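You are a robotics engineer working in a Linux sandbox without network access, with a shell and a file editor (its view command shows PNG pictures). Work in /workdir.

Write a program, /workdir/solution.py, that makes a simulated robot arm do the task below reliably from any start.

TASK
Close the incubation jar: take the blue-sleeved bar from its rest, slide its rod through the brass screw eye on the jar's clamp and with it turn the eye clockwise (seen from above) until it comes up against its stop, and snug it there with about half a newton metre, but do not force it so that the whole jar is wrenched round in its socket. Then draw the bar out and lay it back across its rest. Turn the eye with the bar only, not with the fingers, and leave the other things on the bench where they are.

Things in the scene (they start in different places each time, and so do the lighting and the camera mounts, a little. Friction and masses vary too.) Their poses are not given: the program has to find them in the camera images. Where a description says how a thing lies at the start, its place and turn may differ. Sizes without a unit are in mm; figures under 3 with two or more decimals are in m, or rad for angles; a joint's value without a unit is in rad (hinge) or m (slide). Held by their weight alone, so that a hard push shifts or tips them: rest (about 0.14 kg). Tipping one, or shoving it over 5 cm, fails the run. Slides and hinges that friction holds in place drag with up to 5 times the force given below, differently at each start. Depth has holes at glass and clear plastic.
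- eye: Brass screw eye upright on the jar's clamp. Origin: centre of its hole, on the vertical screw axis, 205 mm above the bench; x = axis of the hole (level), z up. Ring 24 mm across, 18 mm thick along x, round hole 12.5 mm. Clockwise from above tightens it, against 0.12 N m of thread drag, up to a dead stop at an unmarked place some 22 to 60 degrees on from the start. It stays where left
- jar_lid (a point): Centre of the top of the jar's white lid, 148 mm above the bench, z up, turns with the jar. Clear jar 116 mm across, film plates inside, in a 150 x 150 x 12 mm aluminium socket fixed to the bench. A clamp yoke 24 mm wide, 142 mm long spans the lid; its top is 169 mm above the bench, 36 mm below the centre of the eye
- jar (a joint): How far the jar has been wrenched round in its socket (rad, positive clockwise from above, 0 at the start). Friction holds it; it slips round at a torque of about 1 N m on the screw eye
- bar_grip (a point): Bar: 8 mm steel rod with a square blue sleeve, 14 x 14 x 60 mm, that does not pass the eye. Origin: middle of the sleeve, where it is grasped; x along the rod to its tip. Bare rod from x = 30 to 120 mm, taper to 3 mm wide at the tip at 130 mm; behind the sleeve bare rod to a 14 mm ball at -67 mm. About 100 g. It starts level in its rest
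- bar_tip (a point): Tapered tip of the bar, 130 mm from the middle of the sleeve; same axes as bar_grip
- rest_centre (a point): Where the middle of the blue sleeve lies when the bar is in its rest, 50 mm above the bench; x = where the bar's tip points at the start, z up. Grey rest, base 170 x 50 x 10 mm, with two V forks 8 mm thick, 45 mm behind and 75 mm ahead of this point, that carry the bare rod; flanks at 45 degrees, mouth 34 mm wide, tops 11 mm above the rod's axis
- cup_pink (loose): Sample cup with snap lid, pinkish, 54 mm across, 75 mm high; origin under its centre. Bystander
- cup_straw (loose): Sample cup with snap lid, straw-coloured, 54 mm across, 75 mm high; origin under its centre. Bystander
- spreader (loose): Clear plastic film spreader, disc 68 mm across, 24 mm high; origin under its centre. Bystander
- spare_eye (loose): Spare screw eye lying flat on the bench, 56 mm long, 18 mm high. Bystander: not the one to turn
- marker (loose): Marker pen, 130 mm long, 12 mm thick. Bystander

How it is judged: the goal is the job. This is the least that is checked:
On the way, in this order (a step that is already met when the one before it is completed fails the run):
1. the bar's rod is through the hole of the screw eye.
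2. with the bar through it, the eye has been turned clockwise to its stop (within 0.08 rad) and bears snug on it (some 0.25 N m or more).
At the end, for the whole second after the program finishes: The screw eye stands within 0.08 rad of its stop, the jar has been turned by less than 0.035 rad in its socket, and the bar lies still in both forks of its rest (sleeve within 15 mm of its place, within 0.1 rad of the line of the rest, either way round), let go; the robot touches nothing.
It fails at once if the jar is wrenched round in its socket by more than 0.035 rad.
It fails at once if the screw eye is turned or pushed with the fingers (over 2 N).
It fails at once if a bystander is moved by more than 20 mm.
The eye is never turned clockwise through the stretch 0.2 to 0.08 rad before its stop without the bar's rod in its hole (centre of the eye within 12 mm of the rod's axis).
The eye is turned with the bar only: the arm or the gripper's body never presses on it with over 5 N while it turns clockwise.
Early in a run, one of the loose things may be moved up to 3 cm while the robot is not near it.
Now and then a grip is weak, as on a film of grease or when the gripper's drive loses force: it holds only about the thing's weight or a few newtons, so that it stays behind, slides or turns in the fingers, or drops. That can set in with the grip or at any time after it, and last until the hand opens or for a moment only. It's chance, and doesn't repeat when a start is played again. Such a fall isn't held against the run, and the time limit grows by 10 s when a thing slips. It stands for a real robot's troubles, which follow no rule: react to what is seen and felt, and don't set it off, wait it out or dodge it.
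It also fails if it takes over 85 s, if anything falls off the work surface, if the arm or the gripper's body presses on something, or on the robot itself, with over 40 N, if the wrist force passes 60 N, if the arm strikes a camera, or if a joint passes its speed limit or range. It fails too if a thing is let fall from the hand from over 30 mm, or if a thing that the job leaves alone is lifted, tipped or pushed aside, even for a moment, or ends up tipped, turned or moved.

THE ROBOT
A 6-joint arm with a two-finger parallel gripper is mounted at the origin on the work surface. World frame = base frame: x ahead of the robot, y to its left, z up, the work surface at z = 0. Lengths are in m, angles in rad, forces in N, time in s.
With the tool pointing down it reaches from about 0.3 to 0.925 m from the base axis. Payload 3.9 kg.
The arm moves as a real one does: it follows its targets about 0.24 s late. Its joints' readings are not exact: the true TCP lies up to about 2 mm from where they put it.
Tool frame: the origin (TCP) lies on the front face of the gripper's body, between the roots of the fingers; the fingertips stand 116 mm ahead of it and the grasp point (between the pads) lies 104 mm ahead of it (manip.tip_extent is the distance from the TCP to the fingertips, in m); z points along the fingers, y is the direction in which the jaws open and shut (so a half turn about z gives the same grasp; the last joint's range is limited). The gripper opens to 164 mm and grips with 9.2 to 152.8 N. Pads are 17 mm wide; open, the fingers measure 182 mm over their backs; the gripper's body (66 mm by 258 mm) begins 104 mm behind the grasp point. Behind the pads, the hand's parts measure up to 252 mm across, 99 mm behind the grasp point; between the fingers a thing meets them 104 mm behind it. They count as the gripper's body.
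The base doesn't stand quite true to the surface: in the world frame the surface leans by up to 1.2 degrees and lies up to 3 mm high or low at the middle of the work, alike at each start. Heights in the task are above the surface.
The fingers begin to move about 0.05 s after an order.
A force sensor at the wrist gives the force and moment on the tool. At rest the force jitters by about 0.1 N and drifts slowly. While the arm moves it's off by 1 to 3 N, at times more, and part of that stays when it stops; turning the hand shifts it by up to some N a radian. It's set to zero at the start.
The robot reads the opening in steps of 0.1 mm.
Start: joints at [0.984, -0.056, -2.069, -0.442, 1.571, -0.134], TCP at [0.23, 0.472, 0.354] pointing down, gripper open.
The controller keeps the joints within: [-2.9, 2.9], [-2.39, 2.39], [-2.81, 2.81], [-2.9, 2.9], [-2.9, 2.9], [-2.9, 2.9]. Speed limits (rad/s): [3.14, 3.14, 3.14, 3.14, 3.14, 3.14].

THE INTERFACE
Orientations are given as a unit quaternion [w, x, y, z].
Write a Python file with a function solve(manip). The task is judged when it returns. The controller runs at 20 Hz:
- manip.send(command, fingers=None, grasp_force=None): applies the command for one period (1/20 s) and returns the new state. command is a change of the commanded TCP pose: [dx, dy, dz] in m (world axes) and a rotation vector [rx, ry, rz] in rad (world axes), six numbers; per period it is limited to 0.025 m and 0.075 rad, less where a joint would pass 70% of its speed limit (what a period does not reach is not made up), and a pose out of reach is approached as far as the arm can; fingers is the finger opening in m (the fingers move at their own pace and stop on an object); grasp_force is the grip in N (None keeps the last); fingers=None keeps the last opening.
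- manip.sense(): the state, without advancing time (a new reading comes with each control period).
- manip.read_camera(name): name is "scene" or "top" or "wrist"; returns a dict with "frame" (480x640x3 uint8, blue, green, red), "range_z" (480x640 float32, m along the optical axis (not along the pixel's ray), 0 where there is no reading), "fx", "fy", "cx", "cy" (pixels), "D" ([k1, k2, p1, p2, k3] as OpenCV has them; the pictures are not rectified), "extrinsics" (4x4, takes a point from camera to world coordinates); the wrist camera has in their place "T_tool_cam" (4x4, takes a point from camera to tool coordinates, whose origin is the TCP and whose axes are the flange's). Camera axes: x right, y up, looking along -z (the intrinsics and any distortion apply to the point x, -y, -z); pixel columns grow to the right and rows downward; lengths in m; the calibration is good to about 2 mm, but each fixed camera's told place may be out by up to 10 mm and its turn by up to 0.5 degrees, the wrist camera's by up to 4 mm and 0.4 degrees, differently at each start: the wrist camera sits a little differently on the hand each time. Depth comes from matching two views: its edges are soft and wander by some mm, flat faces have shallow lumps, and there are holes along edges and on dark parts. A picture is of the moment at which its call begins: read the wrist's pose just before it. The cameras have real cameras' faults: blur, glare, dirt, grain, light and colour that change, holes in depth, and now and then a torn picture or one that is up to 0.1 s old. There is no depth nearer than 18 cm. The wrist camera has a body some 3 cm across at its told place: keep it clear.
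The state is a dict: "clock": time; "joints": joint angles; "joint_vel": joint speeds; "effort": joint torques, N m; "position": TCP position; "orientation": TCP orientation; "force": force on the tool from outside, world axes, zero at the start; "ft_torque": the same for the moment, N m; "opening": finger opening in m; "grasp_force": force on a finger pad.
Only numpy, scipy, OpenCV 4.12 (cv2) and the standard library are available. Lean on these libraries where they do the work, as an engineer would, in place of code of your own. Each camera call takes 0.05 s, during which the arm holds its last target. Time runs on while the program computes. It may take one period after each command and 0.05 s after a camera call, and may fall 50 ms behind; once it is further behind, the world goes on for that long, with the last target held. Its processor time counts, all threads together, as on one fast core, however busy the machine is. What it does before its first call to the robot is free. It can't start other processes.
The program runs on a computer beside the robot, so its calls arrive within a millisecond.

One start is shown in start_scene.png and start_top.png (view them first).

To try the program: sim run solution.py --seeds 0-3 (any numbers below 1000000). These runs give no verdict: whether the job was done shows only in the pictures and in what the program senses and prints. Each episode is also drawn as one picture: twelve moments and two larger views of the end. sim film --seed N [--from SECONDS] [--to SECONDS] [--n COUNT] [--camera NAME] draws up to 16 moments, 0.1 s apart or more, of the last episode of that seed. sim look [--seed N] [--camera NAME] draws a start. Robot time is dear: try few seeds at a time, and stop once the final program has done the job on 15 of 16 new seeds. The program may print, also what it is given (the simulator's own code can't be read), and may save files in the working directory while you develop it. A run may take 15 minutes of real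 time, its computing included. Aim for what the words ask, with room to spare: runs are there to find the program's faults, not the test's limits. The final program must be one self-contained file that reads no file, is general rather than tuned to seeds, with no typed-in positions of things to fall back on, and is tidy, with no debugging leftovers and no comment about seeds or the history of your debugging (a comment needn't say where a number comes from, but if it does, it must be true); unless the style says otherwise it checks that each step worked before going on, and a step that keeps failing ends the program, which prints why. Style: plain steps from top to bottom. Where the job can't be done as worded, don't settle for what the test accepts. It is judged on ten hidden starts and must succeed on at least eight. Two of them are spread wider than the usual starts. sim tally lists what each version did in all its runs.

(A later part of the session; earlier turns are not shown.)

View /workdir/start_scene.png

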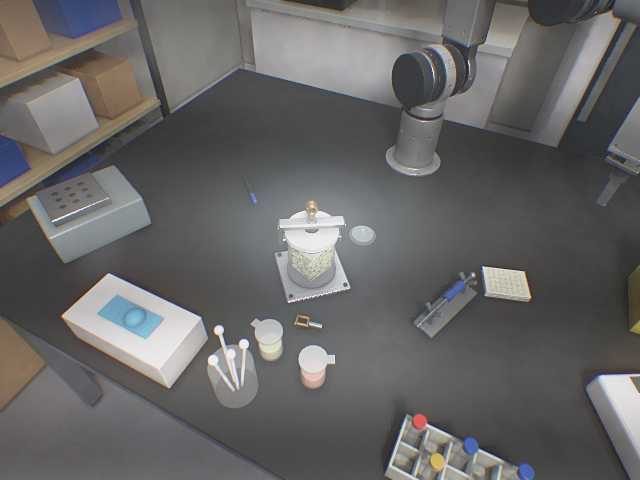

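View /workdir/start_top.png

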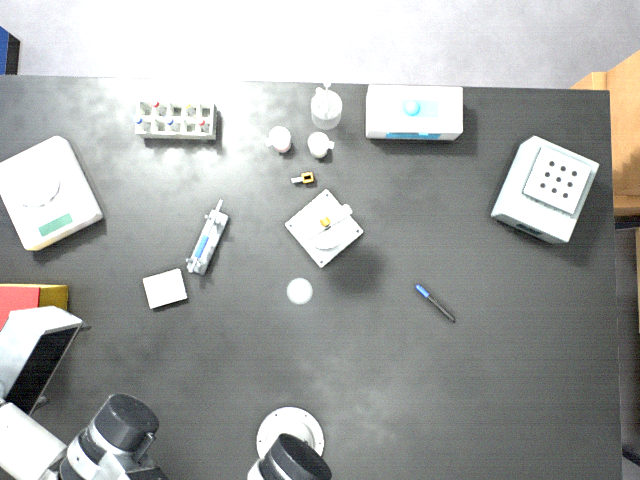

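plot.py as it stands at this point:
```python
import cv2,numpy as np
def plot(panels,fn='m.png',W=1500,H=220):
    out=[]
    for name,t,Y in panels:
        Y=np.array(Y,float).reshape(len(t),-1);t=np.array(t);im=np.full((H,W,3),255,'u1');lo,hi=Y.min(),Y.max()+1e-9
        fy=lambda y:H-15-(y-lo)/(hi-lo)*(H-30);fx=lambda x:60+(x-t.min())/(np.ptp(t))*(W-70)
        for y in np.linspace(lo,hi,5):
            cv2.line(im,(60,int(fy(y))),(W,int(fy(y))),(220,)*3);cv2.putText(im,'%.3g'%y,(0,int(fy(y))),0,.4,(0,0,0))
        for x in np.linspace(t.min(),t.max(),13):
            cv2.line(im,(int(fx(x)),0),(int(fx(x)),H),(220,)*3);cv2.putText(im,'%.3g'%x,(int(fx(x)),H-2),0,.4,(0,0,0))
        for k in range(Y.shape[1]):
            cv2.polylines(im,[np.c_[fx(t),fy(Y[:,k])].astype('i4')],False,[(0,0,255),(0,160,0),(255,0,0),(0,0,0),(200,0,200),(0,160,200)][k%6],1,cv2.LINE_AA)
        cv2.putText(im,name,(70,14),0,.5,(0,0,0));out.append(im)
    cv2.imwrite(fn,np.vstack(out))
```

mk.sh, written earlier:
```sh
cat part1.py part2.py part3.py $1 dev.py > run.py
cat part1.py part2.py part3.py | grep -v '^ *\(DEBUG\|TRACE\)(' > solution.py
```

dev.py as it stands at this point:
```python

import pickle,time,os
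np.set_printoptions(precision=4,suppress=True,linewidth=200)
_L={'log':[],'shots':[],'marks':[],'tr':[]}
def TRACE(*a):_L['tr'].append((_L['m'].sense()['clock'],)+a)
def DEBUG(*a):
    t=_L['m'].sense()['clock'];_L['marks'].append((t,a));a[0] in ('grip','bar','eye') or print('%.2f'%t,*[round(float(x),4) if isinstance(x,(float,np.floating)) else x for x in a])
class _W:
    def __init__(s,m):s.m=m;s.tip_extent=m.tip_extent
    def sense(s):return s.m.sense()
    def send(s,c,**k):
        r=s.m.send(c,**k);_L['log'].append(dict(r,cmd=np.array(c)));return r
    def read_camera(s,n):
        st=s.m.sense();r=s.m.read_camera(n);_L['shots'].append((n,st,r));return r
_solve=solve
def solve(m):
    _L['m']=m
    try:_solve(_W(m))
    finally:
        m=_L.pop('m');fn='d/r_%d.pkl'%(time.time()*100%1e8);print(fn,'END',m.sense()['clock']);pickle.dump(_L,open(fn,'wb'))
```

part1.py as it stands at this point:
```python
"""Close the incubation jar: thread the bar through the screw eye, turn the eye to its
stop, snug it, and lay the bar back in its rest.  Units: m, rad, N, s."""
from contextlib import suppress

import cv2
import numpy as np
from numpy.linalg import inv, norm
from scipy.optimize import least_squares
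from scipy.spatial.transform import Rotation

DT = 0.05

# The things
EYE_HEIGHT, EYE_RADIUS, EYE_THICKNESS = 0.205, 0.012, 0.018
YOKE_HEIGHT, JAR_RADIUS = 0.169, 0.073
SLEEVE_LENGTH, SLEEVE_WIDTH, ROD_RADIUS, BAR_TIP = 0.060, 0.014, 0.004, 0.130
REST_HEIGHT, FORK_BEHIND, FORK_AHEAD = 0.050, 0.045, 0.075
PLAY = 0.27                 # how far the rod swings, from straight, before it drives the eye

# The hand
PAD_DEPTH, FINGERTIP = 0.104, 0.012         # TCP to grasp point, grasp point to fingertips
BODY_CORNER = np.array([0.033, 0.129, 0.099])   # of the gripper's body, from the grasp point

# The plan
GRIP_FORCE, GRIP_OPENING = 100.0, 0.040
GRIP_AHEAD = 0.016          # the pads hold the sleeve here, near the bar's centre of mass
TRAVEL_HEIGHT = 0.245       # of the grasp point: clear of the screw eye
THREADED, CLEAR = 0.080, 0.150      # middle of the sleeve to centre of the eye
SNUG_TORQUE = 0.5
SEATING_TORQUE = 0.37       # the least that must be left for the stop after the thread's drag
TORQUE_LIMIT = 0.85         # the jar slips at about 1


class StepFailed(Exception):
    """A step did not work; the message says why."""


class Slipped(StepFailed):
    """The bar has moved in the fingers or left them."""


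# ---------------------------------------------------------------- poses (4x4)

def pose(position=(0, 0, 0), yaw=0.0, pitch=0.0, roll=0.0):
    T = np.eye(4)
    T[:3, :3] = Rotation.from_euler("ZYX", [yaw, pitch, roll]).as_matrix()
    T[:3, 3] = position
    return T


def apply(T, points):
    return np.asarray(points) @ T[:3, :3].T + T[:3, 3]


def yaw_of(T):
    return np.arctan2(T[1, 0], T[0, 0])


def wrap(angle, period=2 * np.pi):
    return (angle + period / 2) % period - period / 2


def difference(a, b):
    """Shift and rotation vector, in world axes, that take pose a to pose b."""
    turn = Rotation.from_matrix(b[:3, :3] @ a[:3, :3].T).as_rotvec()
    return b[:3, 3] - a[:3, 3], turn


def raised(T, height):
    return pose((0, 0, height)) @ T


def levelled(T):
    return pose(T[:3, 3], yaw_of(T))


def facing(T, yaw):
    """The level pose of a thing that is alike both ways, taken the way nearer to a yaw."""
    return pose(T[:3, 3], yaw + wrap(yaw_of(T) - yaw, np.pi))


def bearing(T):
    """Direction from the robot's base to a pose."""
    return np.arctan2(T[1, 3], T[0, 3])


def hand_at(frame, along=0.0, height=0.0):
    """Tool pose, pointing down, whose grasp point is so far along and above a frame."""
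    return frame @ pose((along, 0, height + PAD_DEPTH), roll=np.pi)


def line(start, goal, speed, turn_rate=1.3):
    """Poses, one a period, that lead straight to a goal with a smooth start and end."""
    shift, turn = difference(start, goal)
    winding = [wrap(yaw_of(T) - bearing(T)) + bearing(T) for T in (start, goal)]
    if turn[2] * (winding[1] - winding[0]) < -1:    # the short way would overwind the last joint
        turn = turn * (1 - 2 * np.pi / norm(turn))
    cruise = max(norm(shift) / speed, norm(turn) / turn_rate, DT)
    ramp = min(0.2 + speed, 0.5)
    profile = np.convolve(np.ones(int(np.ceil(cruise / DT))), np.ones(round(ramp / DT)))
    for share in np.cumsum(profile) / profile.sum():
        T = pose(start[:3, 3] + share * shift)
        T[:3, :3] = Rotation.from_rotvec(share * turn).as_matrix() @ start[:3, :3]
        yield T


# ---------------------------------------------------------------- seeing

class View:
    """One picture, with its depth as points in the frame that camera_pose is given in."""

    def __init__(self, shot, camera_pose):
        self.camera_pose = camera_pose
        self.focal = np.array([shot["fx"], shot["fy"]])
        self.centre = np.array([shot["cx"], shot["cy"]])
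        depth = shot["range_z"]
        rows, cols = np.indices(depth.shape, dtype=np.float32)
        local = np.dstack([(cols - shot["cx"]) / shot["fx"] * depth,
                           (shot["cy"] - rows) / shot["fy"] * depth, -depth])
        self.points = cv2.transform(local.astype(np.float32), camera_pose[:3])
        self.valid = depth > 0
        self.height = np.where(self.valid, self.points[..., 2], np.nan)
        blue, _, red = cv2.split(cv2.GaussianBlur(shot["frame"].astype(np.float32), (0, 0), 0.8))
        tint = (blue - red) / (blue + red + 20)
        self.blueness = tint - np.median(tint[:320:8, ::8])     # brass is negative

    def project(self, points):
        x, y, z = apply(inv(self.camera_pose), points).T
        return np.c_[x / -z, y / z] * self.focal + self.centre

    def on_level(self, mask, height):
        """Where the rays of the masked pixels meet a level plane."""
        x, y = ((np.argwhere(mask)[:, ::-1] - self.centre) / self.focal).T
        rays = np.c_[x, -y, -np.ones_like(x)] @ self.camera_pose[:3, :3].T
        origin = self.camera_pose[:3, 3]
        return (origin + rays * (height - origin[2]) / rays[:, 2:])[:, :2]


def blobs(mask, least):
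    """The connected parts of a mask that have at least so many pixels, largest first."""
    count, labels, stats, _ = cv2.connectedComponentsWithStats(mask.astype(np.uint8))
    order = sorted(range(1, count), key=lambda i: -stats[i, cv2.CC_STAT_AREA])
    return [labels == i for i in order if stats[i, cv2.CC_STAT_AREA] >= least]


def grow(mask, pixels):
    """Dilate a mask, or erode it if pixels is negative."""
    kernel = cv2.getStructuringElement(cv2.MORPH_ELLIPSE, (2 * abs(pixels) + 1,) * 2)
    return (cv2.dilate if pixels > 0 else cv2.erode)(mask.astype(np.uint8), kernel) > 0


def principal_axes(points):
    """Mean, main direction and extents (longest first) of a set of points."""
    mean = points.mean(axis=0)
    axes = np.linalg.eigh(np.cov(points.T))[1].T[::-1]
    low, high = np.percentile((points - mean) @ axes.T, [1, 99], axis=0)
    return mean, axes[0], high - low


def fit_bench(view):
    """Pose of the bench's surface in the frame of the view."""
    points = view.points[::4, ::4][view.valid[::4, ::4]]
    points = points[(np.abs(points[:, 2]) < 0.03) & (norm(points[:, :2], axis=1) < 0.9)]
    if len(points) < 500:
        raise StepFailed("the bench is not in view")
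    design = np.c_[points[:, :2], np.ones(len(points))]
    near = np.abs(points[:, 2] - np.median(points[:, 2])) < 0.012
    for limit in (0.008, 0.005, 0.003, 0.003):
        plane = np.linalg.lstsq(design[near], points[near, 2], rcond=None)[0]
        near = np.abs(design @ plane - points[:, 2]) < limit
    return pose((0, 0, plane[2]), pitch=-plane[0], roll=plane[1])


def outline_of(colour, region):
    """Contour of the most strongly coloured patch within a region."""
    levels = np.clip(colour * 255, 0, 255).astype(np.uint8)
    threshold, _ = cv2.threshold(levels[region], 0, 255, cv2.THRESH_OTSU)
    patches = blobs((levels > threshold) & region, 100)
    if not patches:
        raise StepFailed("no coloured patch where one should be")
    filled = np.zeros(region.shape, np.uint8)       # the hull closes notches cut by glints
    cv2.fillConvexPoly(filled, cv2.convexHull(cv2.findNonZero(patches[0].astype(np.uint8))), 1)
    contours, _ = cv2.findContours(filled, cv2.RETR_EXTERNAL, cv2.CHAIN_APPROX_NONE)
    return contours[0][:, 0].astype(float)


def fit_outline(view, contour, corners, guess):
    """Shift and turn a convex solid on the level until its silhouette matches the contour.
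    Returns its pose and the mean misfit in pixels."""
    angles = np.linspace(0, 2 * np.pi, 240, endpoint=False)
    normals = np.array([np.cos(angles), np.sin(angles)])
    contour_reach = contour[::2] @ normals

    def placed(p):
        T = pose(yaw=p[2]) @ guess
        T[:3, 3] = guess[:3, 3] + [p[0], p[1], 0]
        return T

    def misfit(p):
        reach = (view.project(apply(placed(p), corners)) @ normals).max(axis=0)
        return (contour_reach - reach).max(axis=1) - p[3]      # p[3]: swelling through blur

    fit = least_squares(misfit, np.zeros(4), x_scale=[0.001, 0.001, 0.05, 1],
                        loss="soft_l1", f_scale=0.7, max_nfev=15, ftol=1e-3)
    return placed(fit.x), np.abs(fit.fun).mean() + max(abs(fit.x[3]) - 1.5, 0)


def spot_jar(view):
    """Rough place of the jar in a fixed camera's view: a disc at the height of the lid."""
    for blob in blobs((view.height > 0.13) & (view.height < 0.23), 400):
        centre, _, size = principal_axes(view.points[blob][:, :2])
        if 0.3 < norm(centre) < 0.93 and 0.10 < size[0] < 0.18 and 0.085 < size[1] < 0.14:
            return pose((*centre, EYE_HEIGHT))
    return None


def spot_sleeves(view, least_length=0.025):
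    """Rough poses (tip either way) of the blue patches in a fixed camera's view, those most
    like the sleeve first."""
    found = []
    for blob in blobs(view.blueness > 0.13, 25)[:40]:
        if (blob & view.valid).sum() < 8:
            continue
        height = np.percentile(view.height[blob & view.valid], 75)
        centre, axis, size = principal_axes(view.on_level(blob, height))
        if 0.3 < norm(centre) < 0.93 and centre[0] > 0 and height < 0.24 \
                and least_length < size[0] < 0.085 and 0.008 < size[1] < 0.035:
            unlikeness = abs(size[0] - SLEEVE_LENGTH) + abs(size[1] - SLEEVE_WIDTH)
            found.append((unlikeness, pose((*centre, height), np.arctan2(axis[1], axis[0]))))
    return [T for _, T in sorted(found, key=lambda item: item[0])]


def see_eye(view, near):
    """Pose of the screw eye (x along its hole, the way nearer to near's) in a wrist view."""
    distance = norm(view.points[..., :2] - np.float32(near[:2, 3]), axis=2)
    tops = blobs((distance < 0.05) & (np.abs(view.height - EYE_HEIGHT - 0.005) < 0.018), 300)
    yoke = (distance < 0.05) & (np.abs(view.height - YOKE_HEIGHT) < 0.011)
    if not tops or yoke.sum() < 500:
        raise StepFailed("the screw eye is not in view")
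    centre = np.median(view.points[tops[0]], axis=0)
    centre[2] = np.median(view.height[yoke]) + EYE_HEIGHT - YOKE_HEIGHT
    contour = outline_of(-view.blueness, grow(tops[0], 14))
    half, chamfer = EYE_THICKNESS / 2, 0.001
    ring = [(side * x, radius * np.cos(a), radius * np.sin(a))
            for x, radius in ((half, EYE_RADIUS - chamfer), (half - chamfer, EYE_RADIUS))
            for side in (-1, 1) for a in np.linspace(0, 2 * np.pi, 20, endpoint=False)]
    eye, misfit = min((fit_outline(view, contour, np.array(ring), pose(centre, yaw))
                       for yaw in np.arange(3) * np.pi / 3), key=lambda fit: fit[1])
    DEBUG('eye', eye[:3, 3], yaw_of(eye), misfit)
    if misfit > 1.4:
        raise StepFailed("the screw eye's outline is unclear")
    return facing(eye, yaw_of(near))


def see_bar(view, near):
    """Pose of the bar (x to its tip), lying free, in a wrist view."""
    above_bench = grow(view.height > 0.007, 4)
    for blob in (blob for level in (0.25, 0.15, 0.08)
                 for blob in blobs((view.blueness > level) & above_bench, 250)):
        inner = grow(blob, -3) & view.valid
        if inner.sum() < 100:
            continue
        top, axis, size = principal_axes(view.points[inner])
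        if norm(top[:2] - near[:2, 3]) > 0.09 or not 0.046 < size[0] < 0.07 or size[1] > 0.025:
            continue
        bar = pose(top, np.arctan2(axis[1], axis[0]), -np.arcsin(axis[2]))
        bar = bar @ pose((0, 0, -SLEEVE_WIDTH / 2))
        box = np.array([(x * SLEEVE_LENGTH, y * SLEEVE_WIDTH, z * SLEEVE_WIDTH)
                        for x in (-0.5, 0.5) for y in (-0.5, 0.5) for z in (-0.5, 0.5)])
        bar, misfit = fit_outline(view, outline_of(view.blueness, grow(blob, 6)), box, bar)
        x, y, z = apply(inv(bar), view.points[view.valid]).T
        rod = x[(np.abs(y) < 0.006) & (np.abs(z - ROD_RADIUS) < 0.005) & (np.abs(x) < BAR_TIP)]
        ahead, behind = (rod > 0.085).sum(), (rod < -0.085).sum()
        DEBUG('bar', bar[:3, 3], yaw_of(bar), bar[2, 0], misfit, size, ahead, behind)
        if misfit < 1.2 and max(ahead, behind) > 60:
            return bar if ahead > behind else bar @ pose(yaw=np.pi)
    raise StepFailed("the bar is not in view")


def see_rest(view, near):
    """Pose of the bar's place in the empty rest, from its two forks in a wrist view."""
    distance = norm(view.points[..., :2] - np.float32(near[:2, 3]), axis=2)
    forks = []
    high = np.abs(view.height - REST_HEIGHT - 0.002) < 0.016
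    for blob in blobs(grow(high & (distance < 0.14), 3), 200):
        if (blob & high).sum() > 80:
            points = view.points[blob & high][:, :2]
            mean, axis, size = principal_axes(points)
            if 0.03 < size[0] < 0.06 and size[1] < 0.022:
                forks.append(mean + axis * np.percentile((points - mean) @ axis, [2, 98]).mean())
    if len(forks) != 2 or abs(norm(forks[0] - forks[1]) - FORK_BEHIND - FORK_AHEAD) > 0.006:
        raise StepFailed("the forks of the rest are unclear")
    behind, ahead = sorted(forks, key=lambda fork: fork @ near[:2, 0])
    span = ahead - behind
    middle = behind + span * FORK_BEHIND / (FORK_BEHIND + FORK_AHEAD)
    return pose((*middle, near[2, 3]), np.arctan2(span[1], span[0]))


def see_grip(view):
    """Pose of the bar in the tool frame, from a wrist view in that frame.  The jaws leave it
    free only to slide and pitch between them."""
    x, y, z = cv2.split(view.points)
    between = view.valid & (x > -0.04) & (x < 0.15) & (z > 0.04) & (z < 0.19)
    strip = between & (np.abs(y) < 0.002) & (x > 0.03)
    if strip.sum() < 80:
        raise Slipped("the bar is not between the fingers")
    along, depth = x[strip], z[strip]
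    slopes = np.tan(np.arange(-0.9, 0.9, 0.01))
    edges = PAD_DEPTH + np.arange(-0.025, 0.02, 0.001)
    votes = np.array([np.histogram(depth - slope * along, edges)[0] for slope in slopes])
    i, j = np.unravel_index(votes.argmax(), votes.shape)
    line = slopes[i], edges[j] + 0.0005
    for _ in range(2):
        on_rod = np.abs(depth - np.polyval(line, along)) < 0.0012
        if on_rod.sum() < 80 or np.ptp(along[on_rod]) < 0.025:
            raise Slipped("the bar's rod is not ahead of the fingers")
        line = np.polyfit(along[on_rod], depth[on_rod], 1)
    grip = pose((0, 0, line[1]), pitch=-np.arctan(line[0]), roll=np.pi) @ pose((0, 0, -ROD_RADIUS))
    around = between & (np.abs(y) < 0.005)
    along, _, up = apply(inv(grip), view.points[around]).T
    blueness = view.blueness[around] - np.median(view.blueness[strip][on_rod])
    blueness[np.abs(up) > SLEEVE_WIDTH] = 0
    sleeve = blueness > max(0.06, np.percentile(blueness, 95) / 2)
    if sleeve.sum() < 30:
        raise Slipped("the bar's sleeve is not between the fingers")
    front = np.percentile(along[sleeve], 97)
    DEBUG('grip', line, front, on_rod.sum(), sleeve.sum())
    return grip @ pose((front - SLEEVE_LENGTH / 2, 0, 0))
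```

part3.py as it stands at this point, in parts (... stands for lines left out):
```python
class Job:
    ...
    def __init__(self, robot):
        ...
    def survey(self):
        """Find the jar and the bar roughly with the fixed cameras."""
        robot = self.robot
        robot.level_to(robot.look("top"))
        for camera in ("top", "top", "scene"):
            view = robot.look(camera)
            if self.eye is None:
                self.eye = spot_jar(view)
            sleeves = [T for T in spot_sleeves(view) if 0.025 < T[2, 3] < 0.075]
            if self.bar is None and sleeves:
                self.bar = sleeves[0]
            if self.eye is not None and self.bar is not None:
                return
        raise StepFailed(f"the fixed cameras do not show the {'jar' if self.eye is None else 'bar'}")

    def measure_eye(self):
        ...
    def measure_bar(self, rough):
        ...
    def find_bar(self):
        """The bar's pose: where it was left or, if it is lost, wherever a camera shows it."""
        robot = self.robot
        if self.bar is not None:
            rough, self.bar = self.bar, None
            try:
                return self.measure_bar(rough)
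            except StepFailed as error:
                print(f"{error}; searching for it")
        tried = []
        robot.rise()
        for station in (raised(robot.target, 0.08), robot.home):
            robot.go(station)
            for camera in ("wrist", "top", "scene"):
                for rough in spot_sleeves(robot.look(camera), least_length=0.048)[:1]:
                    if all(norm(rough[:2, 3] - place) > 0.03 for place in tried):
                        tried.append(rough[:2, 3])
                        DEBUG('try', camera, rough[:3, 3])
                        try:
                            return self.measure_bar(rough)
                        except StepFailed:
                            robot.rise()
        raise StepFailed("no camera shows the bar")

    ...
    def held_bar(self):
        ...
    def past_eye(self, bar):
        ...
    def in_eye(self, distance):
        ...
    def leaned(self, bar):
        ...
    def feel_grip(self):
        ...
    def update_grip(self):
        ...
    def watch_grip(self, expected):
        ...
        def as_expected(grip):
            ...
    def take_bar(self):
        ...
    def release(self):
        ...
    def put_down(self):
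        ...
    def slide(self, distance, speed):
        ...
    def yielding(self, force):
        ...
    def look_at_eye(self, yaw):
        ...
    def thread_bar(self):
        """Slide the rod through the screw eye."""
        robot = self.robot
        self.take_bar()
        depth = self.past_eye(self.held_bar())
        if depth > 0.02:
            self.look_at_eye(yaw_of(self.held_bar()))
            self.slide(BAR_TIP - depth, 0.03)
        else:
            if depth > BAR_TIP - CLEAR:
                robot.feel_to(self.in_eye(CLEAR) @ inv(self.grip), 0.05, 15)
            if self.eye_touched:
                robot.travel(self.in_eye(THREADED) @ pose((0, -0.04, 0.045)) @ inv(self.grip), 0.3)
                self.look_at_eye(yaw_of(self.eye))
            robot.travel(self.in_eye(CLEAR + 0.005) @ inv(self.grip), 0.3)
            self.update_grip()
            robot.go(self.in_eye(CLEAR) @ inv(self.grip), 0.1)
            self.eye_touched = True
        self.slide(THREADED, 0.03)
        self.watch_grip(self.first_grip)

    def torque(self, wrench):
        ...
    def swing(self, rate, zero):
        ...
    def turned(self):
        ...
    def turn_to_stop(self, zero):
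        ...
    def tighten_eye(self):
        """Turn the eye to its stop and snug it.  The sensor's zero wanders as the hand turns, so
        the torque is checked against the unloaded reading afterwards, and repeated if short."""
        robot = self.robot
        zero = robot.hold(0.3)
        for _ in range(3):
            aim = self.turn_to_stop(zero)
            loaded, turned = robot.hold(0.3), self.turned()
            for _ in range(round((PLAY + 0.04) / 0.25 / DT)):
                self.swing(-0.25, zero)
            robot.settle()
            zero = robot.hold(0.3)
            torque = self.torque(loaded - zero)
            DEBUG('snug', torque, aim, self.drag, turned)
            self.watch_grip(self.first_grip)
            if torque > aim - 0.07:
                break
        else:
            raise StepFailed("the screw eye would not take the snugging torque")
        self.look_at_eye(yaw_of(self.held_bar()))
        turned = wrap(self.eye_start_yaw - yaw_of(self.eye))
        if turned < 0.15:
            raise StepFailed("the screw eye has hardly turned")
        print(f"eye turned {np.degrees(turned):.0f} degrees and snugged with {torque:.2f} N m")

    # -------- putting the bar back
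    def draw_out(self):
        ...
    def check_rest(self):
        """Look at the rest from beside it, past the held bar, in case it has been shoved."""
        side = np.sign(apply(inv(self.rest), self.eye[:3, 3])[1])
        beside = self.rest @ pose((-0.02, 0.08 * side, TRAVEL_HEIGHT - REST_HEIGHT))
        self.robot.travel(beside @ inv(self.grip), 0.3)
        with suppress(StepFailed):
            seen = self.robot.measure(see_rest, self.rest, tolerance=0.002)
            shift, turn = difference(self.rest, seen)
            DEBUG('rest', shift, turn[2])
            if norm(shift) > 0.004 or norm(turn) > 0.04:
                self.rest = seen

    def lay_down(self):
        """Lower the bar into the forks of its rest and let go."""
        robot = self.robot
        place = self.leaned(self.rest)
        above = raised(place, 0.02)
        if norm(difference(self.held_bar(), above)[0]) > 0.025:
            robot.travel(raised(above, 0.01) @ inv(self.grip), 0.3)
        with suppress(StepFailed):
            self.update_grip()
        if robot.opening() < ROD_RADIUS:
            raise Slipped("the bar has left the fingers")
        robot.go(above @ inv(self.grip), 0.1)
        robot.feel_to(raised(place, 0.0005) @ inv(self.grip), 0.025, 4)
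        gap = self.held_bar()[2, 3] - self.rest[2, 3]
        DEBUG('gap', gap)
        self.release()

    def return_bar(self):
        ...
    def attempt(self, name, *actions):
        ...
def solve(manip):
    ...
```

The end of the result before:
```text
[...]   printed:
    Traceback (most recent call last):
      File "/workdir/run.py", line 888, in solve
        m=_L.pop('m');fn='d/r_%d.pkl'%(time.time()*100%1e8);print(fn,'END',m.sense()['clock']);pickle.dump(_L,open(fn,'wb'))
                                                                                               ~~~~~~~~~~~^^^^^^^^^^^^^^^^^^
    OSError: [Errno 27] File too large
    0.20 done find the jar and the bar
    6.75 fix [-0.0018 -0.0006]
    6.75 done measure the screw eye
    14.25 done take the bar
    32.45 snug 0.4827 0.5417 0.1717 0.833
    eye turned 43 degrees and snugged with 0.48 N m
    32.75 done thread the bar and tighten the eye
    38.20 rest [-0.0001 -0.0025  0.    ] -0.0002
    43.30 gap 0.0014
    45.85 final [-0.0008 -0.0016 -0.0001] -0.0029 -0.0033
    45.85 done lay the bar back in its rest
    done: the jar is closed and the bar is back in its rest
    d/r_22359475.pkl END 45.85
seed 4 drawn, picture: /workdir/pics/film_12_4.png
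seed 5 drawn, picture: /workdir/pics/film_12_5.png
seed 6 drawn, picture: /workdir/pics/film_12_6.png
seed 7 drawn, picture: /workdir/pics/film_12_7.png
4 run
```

```bash
cd /workdir; rm d/r_2235*; python3 - <<'E'
s=open('dev.py').read()
s=s.replace("pickle.dump(_L,open(fn,'wb'))","""S=_L.pop('shots');_L['n']=len(S);pickle.dump(_L,open(fn,'wb'))
        for i in range(0,len(S),8):pickle.dump(S[i:i+8],open(fn+'.%03d'%i,'wb'))""")
open('dev.py','w').write(s)
E
sh mk.sh; df -h . | tail -1; sim run run.py --seeds 4,6
```

View /workdir/pics/film_12_7.png

```text
/dev/vda        252G  2.1G   80G   3% /
seed 4: ran (58.34 s, 0.09 s of it while the program computed)
  peaks (forces smoothed over 0.04 s; joint_speed as a share of its limit): {'wrist_N': 6.92, 'joint_speed': 0.45}
  printed:
    0.20 done find the jar and the bar
    6.25 fix [-0.0003  0.0003]
    6.25 done measure the screw eye
    the bar is not in view; searching for it
    13.90 try top [0.5432 0.6136 0.0606]
    19.15 try scene [ 0.4733 -0.127   0.0594]
    27.45 done take the bar
    43.40 snug 0.7224 0.5 0.0753 0.6574
    eye turned 30 degrees and snugged with 0.72 N m
    43.70 done thread the bar and tighten the eye
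    49.55 rest [ 0.0015 -0.0025  0.    ] 0.0
    54.50 gap 0.0014
    56.95 final [-0.0002  0.0001 -0.0001] -0.0022 -0.0072
    56.95 done lay the bar back in its rest
    done: the jar is closed and the bar is back in its rest
    d/r_22366293.pkl END 56.95
seed 6: ran (48.92 s, 0.07 s of it while the program computed)
  peaks (forces smoothed over 0.04 s; joint_speed as a share of its limit): {'wrist_N': 3.71, 'joint_speed': 0.42}
  printed:
    0.20 done find the jar and the bar
    6.05 fix [-0.0016  0.0014]
    6.05 done measure the screw eye
    13.25 done take the bar
    29.25 snug 0.514 0.6237 0.2537 0.5201
    33.70 snug 0.7746 0.6237 0.2537 0.5438
    eye turned 25 degrees and snugged with 0.77 N m
    34.00 done thread the bar and tighten the eye
    39.85 rest [ 0.0014 -0.0027  0.    ] 0.0063
    44.80 gap 0.0014
    47.55 final [ 0.001  -0.0005 -0.0001] 0.0069 -0.013
    47.55 done lay the bar back in its rest
    done: the jar is closed and the bar is back in its rest
    d/r_22366355.pkl END 47.55
seed 4 drawn, picture: /workdir/pics/film_14_4.png
seed 6 drawn, picture: /workdir/pics/film_14_6.png
2 run
```

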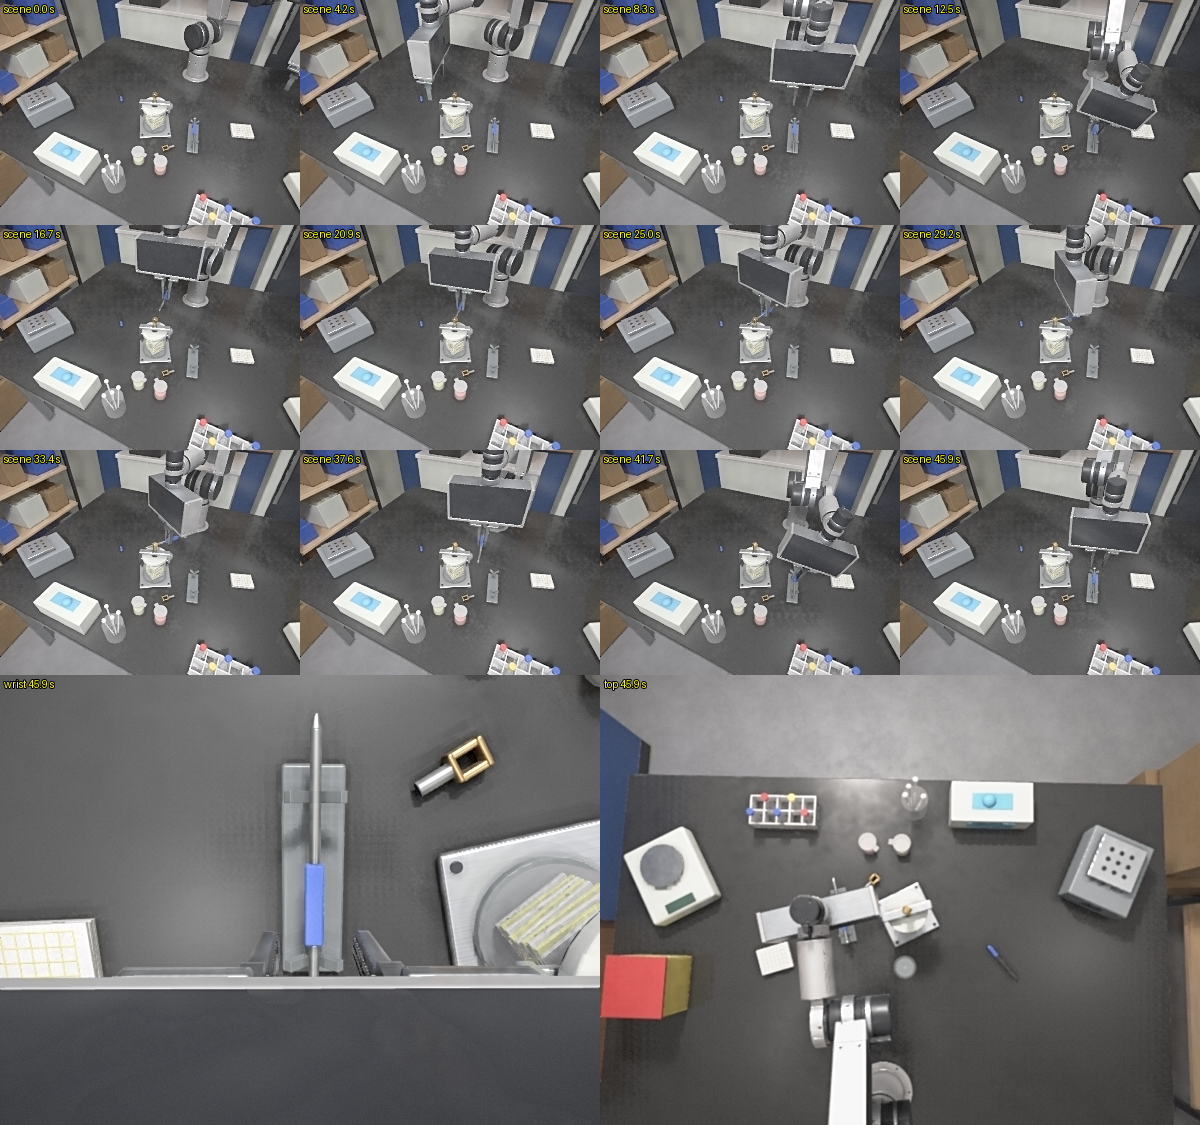

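```bash
cd /workdir; cat > lib.py <<'E'
import pickle,glob,numpy as np,cv2
from plot import plot
from scipy.spatial.transform import Rotation
np.set_printoptions(precision=4,suppress=True,linewidth=200)
def load(f,shots=True):
    L=pickle.load(open(f,'rb'));L['shots']=sum([pickle.load(open(g,'rb')) for g in sorted(glob.glob(f+'.*'))],[]) if shots else [];return L
def Tof(s):
    T=np.eye(4);T[:3,3]=s['position'];T[:3,:3]=Rotation.from_quat(s['orientation'],scalar_first=True).as_matrix();return T
E
cat > v4.py <<'E'
import sys
from lib import *
pan=[]
for f in sys.argv[1:]:
    L=load(f,0);tr=np.array(L['tr']);S=[s for s in L['log'] if tr[0,0]-4<s['clock']<tr[-1,0]+6];t=[s['clock'] for s in S]
    T=np.array([Tof(s) for s in S]);F=np.einsum('nij,ni->nj',T[:,:3,:3],[s['force'] for s in S]);M=np.einsum('nij,ni->nj',T[:,:3,:3],[s['ft_torque'] for s in S])
    F-=F[75:80].mean(0);M-=M[75:80].mean(0)
    pan+=[('tq, Mz, Fy*r',t,np.c_[-M[:,2]+F[:,1]*.064,-M[:,2],F[:,1]*.064]),('F tool',t,F),('yaw',t,np.arctan2(T[:,1,0],T[:,0,0]))]
plot(pan,H=210)
E
python3 v4.py d/r_22366293.pkl d/r_22366355.pkl
python3 - <<'E'
from lib import *
L=load('d/r_22366293.pkl');S=[s for s in L['shots'] if s[0]=='wrist' and 7<s[1]['clock']<25]
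print([s[1]['clock'] for s in S]);print([m for m in L['marks'] if m[1][0]=='bar'])
cv2.imwrite('m2.png',np.hstack([S[i][2]['frame'][:340] for i in(0,5,-1)]))
E
```

View /workdir/m.png

View /workdir/m2.png

```text
[9.6, 9.7, 9.8, 9.9, 10.0, 12.05, 12.15, 12.25, 12.35, 12.45, 13.7, 16.1, 16.2, 16.3, 16.4, 16.5, 18.55, 18.65, 18.75, 18.85, 18.95, 23.0, 23.1]
[(9.8, ('bar', array([0.528 , 0.6311, 0.0633]), np.float64(2.1110383195498557), np.float64(-0.002514994424860049), np.float64(12.18860263066463), array([0.0472, 0.023 , 0.0033]), np.int64(0), np.int64(0))), (9.9, ('bar', array([0.5337, 0.621 , 0.0633]), np.float64(2.0772971214424523), np.float64(0.0030842112292437033), np.float64(10.862990734945889), array([0.0496, 0.0225, 0.0032]), np.int64(230), np.int64(0))), (16.2, ('bar', array([0.5337, 0.6205, 0.0632]), np.float64(2.074722708200553), np.float64(0.004225241776147915), np.float64(10.76749919419375), array([0.0536, 0.0222, 0.0033]), np.int64(165), np.int64(0))), (16.3, ('bar', array([0.5337, 0.6202, 0.063 ]), np.float64(2.077805619917454), np.float64(0.004963932618121363), np.float64(11.064695891895145), array([0.0533, 0.0218, 0.0034]), np.int64(170), np.int64(0))), (16.4, ('bar', array([0.531 , 0.6254, 0.0631]), np.float64(2.084036067407122), np.float64(0.0050667945489525435), np.float64(10.680639420575924), array([0.0533, 0.0222, 0.0032]), np.int64(2), np.int64(0))), (16.5, ('bar', array([0.5335, 0.6209, 0.0631]), np.float64(2.075480328734839), np.float64(0.0020828609154569656), np.float64(10.502448578615763), array([0.0529, 0.0219, 0.0033]), np.int64(174), np.int64(0))), (16.6, ('bar', array([0.5303, 0.6265, 0.0632]), np.float64(2.083512727466883), np.float64(0.004934874238397876), np.float64(10.837493558992321), array([0.054 , 0.0219, 0.0034]), np.int64(0), np.int64(0))), (23.1, ('bar', array([ 0.4741, -0.1286,  0.0472]), np.float64(2.8803331514346415), np.float64(0.008631293459417858), np.float64(0.48730362335049665), array([0.0552, 0.0121, 0.0037]), np.int64(0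), np.int64(709))), (23.2, ('bar', array([ 0.4741, -0.1285,  0.0472]), np.float64(2.880498524082273), np.float64(0.004658301859858494), np.float64(0.48840960237519904), array([0.0559, 0.0122, 0.0042]), np.int64(0), np.int64(702))), (56.85, ('bar', array([ 0.4739, -0.1285,  0.0471]), np.float64(2.8787135395524355), np.float64(0.00449485567347009), np.float64(0.26477127801150313), array([0.0559, 0.0117, 0.0041]), np.int64(0), np.int64(717))), (56.95, ('bar', array([ 0.4738, -0.1285,  0.0471]), np.float64(2.877771240225193), np.float64(0.009878406165775436), np.float64(0.2737430096290645), array([0.0556, 0.0119, 0.0044]), np.int64(0), np.int64(710)))]
```

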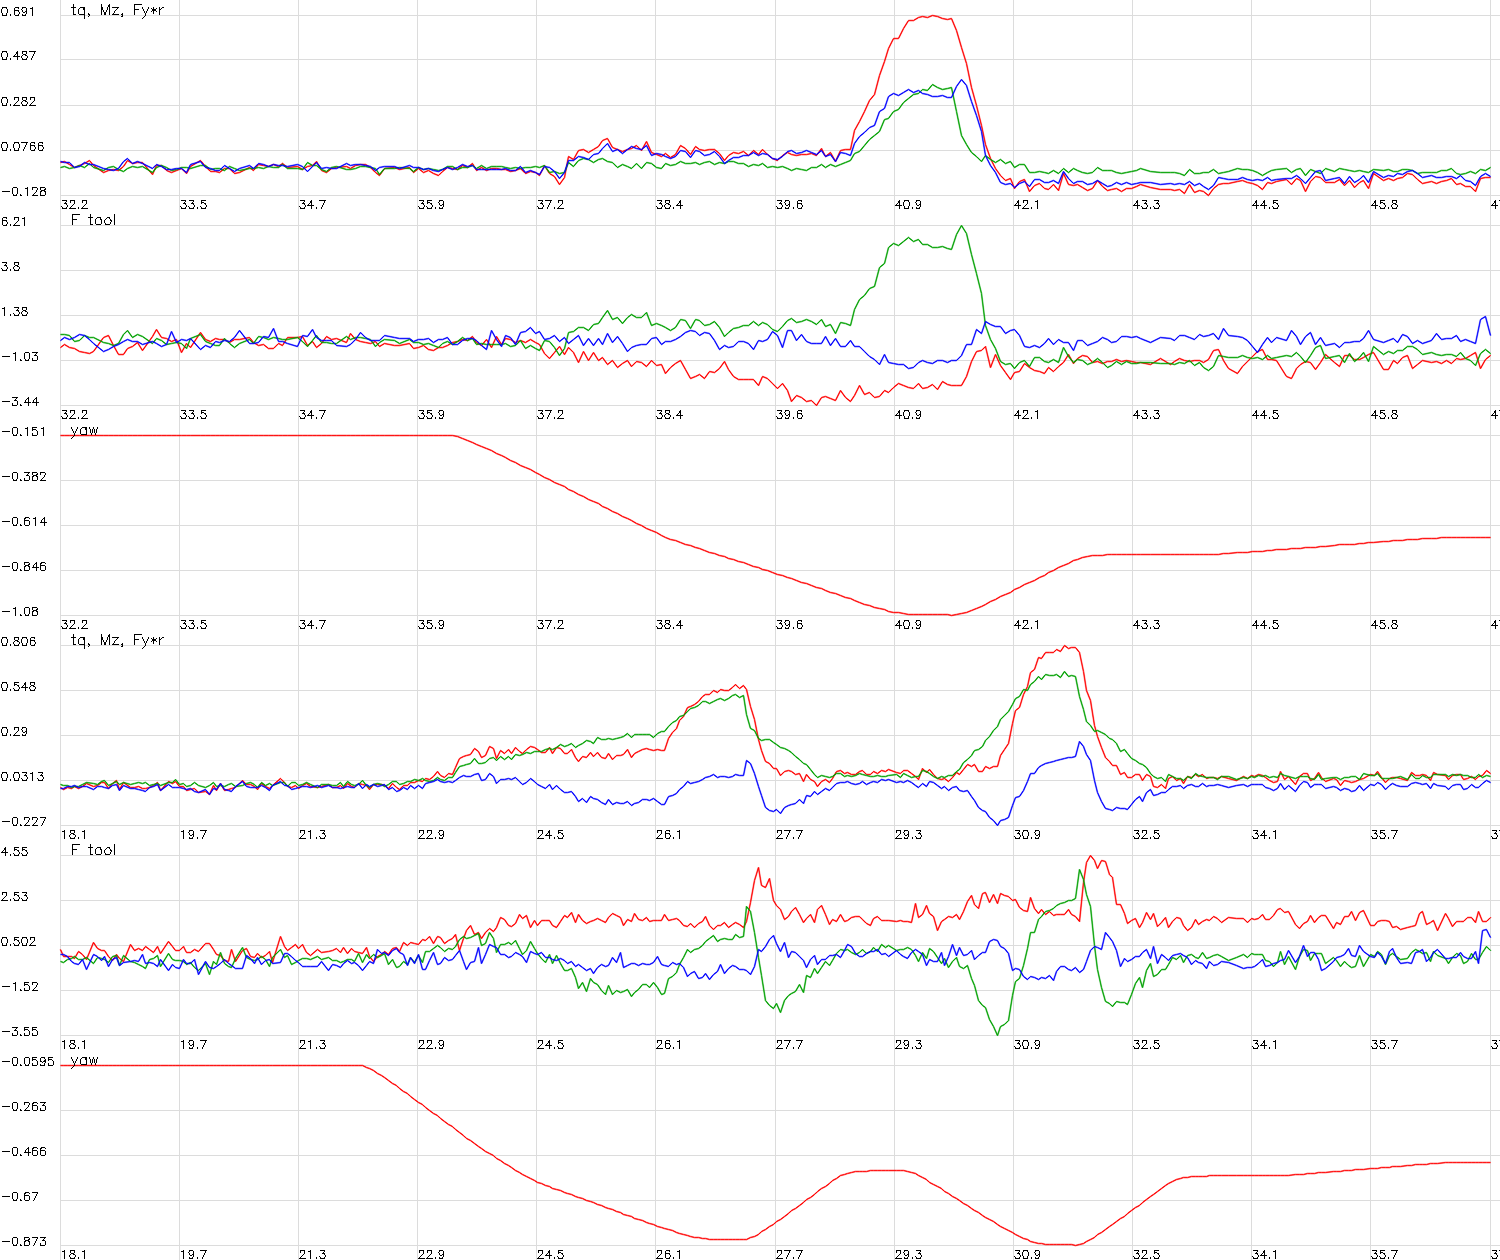

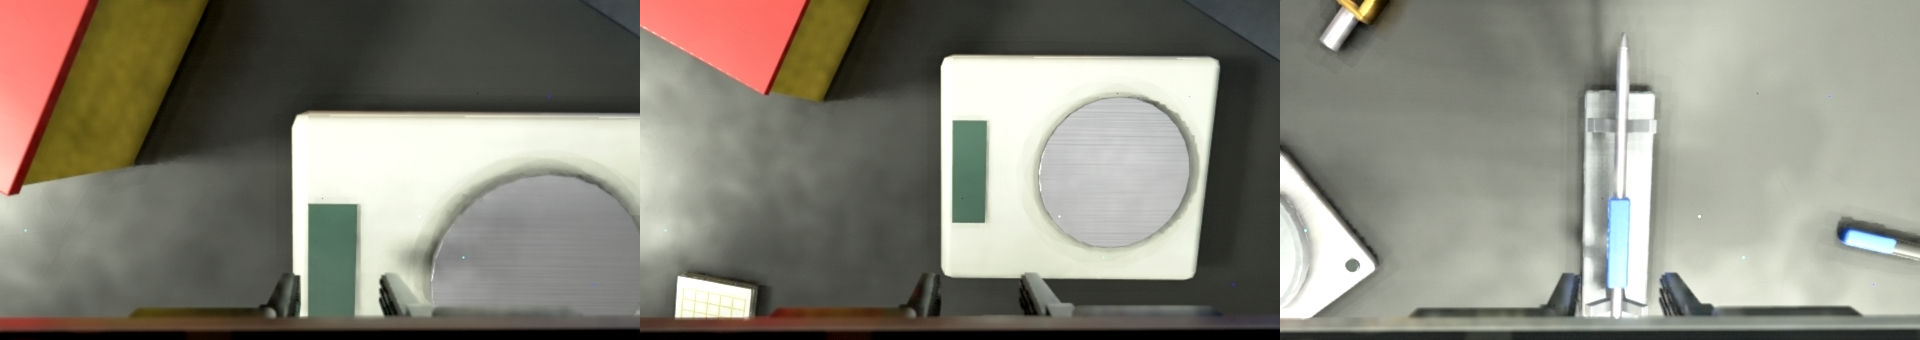

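```bash
cd /workdir; python3 - <<'E'
s=open('part1.py').read()
a=s.index("def spot_sleeves");b=s.index("def see_eye")
s=s[:a]+'''def spot_sleeves(view, least_length):
    """Rough poses (tip either way) of the blue ridges in a view, those most like the sleeve
    first."""
    found = []
    points = view.points[::2, ::2][view.valid[::2, ::2]]
    for blob in (blob for level in (0.25, 0.11)
                 for blob in blobs((view.blueness > level) & ~view.greenish, 25)[:30]):
        heights = view.height[blob & view.valid]
        if len(heights) < 8:
            continue
        height = np.percentile(heights, 75)
        centre, axis, (length, width) = principal_axes(view.on_level(blob, height))
        if not (0.3 < norm(centre) < 0.93 and centre[0] > 0 and height < 0.24
                and least_length < length < 0.085 and 0.008 < width < 0.035):
            continue
        sleeve = pose((*centre, height), np.arctan2(axis[1], axis[0]))
        x, y, z = apply(inv(sleeve), points).T
        beside = z[(np.abs(x) < 0.03) & (np.abs(np.abs(y) - 0.03) < 0.01)]
        step = -np.percentile(beside, 65) if len(beside) else 0
        unlikeness = abs(length - SLEEVE_LENGTH) + abs(width - SLEEVE_WIDTH)
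        found.append((unlikeness + (0.03 if step < 0.005 else 0), sleeve))
    return [sleeve for _, sleeve in sorted(found, key=lambda item: item[0])]


'''+s[b:]
s=s.replace('''        blue, _, red = cv2.split(cv2.GaussianBlur(shot["frame"].astype(np.float32), (0, 0), 0.8))
''','''        picture = cv2.GaussianBlur(shot["frame"].astype(np.float32), (0, 0), 0.8)
        blue, green, red = cv2.split(picture)
        self.greenish = green > blue
''')
s=s.replace('''SNUG_TORQUE = 0.5
SEATING_TORQUE = 0.37       # the least that must be left for the stop after the thread's drag
TORQUE_LIMIT = 0.85         # the jar slips at about 1
''','''THREAD_DRAG = 0.12
SEATING_TORQUE = 0.38       # on top of the drag: half a newton metre in all
TORQUE_LIMIT = 0.85         # the jar slips at about 1
STIFFNESS = 13.0            # N m/rad of hand and bar against the stop, on the high side
''')
open('part1.py','w').write(s)
s=open('part3.py').read()
s=s.replace("spot_sleeves(view) if","spot_sleeves(view, 0.035) if").replace("least_length=0.048","0.048")
a=s.index("    def swing");b=s.index("        self.look_at_eye(yaw_of(self.held_bar()))\n        turned")
s=s[:a]+'''    def swing(self, angle, zero):
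        """Swing the target clockwise about the eye, in one period; returns the torque."""
        robot = self.robot
        self.feel_grip()
        force = robot.wrench()[0] - zero[0]
        if norm(force) > 25:
            raise StepFailed("the bar bears too hard on the screw eye")
        centre = pose(self.eye[:3, 3])
        robot.step(pose(self.yielding(force)) @ centre @ pose(yaw=-angle) @ inv(centre)
                   @ robot.target)
        return self.torque(robot.wrench() - zero)

    def turn_to_stop(self, zero):
        """Turn clockwise until the torque holds at the drag plus the seating torque.
        The arm lags, so the target leads it only by the angle that would add the missing torque.
        The drag is read a little way back along the turn, which also follows the sensor's drift;
        the first stretch, where it is not known yet, is short of any stop."""
        robot = self.robot
        driving_from = wrap(self.eye_start_yaw - yaw_of(self.eye)) + 0.07
        drag = None if self.drag is None else max(self.drag, THREAD_DRAG)
        turns, torques = [0.0], [0.0]
        for _ in range(round(20 / DT)):
            aim = TORQUE_LIMIT if drag is None else min(drag + SEATING_TORQUE, TORQUE_LIMIT)
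            if np.mean(torques[-8:]) > aim - 0.03:
                return
            lead = wrap(yaw_of(robot.tool()) - yaw_of(robot.target))
            wanted_lead = min((aim - torques[-1]) / STIFFNESS, 0.05)
            torques.append(self.swing(np.clip(wanted_lead - lead, -0.02, 0.015), zero))
            turns.append(wrap(self.eye_start_yaw - yaw_of(self.held_bar()) - PLAY))
            TRACE(turns[-1], torques[-1], aim, lead)
            if turns[-1] > 1.4:
                break
            earlier = [torque for turn, torque in zip(turns, torques)
                       if max(driving_from, turns[-1] - 0.25) < turn < turns[-1] - 0.1]
            if len(earlier) >= 5:
                drag = np.median(earlier)
                if self.drag is None:
                    self.drag = drag
        raise StepFailed("the screw eye did not come up against a stop")

    def tighten_eye(self):
        """Turn the eye to its stop and snug it; then swing back until the rod is free, and check
        the torque that was reached against the unloaded reading there."""
        robot = self.robot
        zero = robot.hold(0.3)
        self.turn_to_stop(zero)
        loaded = robot.hold(0.3)
        for _ in range(25):
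            self.swing((PLAY + 0.06) / 25, zero)
        robot.settle()
        torque = self.torque(loaded - robot.hold(0.3))
        DEBUG('snug', torque, self.drag)
        self.watch_grip(self.first_grip)
'''.replace("self.swing((PLAY","self.swing(-(PLAY")+s[b:]
s=s.replace('''has hardly turned")
''','''has hardly turned")
        if torque < SEATING_TORQUE + 0.02:
            raise StepFailed(f"the screw eye took only {torque:.2f} N m")
''')
s=s.replace("raised(place, 0.0005)","place").replace("norm(shift) > 0.004 or norm(turn) > 0.04:\n                self.rest","norm(shift) > 0.006 or norm(turn) > 0.05:\n                self.rest")
s=s.replace('''        gap = self.held_bar()[2, 3] - self.rest[2, 3]
        DEBUG('gap', gap)''','''        DEBUG('gap', self.held_bar()[2, 3] - self.rest[2, 3])''')
open('part3.py','w').write(s)
E
sh mk.sh; cat > t2.py <<'E'
from lib import *
import time,sys
exec(open('part1.py').read())
def DEBUG(*a):pass
def run(name,r):
    B=fit_bench(View(r,r['extrinsics']));v=View(r,inv(B)@r['extrinsics']);t=time.time();S=spot_sleeves(v,.035);j=spot_jar(v)
    print(name,None if j is None else j[:2,3],[s[:3,3].round(3) for s in S][:4],round(time.time()-t,2))
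for f in sorted(glob.glob('d/p1*')):
    o,_=pickle.load(open(f,'rb'))
    for c in('top','scene'):run(c,o[c])
for f in sorted(glob.glob('d/r_*.pkl.000')):
    for n,st,r in pickle.load(open(f,'rb'))[:2]:run(f,r)
E
python3 t2.py; sim run run.py --seeds 8-11
```

```text
top [0.6433 0.1415] [array([ 0.537, -0.053,  0.046]), array([ 0.537, -0.053,  0.047]), array([ 0.357, -0.288,  0.009]), array([ 0.357, -0.288,  0.009])] 0.04
scene [0.6465 0.1541] [array([ 0.524, -0.046,  0.054]), array([ 0.522, -0.047,  0.053]), array([ 0.346, -0.282,  0.009]), array([ 0.344, -0.282,  0.009])] 0.05
top [0.5248 0.152 ] [array([ 0.468, -0.124,  0.048]), array([ 0.417, -0.305,  0.009]), array([ 0.414, -0.307,  0.009]), array([ 0.859, -0.289,  0.09 ])] 0.03
scene [0.5444 0.1548] [array([ 0.471, -0.127,  0.052]), array([ 0.418, -0.311,  0.007]), array([ 0.868, -0.283,  0.087])] 0.04
top [ 0.5517 -0.0983] [array([0.479, 0.211, 0.047]), array([0.48 , 0.212, 0.046]), array([ 0.337, -0.308,  0.011]), array([ 0.337, -0.308,  0.01 ])] 0.03
scene [ 0.5625 -0.0866] [array([0.477, 0.217, 0.055]), array([ 0.337, -0.304,  0.01 ]), array([ 0.338, -0.303,  0.01 ]), array([0.55 , 0.531, 0.046])] 0.05
top [ 0.5041 -0.1677] [array([0.532, 0.142, 0.05 ]), array([0.534, 0.14 , 0.052]), array([ 0.401, -0.294,  0.009]), array([ 0.401, -0.294,  0.01 ])] 0.02
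scene [ 0.5262 -0.1674] [array([0.54 , 0.136, 0.055])] 0.05
d/r_22366293.pkl.000 [0.5248 0.152 ] [array([ 0.468, -0.124,  0.048]), array([ 0.417, -0.305,  0.009]), array([ 0.414, -0.307,  0.009]), array([ 0.859, -0.289,  0.09 ])] 0.03
d/r_22366293.pkl.000 [0.5247 0.1508] [array([ 0.468, -0.125,  0.046]), array([ 0.417, -0.306,  0.005]), array([ 0.414, -0.308,  0.005]), array([ 0.857, -0.29 ,  0.09 ])] 0.03
d/r_22366355.pkl.000 [0.6405 0.2525] [array([ 0.521, -0.068,  0.048]), array([ 0.521, -0.068,  0.047]), array([ 0.35 , -0.274,  0.011]), array([ 0.353, -0.27 ,  0.011])] 0.04
d/r_22366355.pkl.000 [0.6402 0.2512] [array([ 0.521, -0.068,  0.048]), array([ 0.521, -0.068,  0.046]), array([ 0.351, -0.273,  0.009]), array([ 0.869, -0.293,  0.093])] 0.04
seed 8: ran (50.03 s, 0.08 s of it while the program computed)
  peaks (forces smoothed over 0.04 s; joint_speed as a share of its limit): {'wrist_N': 8.04, 'joint_speed': 0.46}
  printed:
    0.20 done find the jar and the bar
    5.70 fix [-0.0022  0.    ]
    5.70 done measure the screw eye
    13.00 done take the bar
    34.85 snug 0.5001 0.0368
    eye turned 53 degrees and snugged with 0.50 N m
    35.15 done thread the bar and tighten the eye
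    41.15 rest [ 0.0004 -0.0027  0.    ] -0.0053
    46.20 gap 0.0009
    48.65 final [-0.0001 -0.0004 -0.0001] -0.0026 -0.0135
    48.65 done lay the bar back in its rest
    done: the jar is closed and the bar is back in its rest
    d/r_22379278.pkl END 48.65
seed 9: ran (9.82 s, 0.07 s of it while the program computed)
  peaks (forces smoothed over 0.04 s; joint_speed as a share of its limit): {'wrist_N': 1.54, 'joint_speed': 0.4}
  printed:
    0.20 done find the jar and the bar
    measure the screw eye: the screw eye's outline is unclear
    3.65 failed
    measure the screw eye: the screw eye's outline is unclear
    5.00 failed
    measure the screw eye: the screw eye's outline is unclear
    6.15 failed
    measure the screw eye: the screw eye's outline is unclear
    7.30 failed
    measure the screw eye: the screw eye's outline is unclear
    8.45 failed
    giving up: could not measure the screw eye
    d/r_22376800.pkl END 8.45
seed 10: ran (47.28 s, 0.07 s of it while the program computed)
  peaks (forces smoothed over 0.04 s; joint_speed as a share of its limit): {'wrist_N': 3.85, 'joint_speed': 0.47}
  printed:
    0.20 done find the jar and the bar
    6.55 fix [-0.0032 -0.0023]
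    6.55 done measure the screw eye
    13.75 done take the bar
    32.20 snug 0.4963 0.0912
    eye turned 32 degrees and snugged with 0.50 N m
    32.50 done thread the bar and tighten the eye
    38.45 rest [ 0.001 -0.001  0.   ] -0.0131
    43.45 gap 0.0009
    45.90 final [-0.0005 -0.0004 -0.0001] -0.0036 -0.0107
    45.90 done lay the bar back in its rest
    done: the jar is closed and the bar is back in its rest
    d/r_22379059.pkl END 45.9
seed 11: ran (51.03 s, 0.08 s of it while the program computed)
  peaks (forces smoothed over 0.04 s; joint_speed as a share of its limit): {'wrist_N': 4.09, 'joint_speed': 0.5}
  printed:
    0.20 done find the jar and the bar
    5.55 fix [-0.0041  0.0024]
    5.55 done measure the screw eye
    13.15 done take the bar
    35.45 snug 0.457 0.1069
    eye turned 49 degrees and snugged with 0.46 N m
    35.75 done thread the bar and tighten the eye
    42.20 rest [ 0.0001 -0.0041  0.    ] 0.0152
    47.15 gap 0.0009
    49.65 final [-0.0007 -0.0004  0.0001] -0.0148 -0.0184
    49.65 done lay the bar back in its rest
    done: the jar is closed and the bar is back in its rest
    d/r_22379312.pkl END 49.65
seed 8 drawn, picture: /workdir/pics/film_18_8.png
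seed 9 drawn, picture: /workdir/pics/film_18_9.png
seed 10 drawn, picture: /workdir/pics/film_18_10.png
seed 11 drawn, picture: /workdir/pics/film_18_11.png
4 run
```

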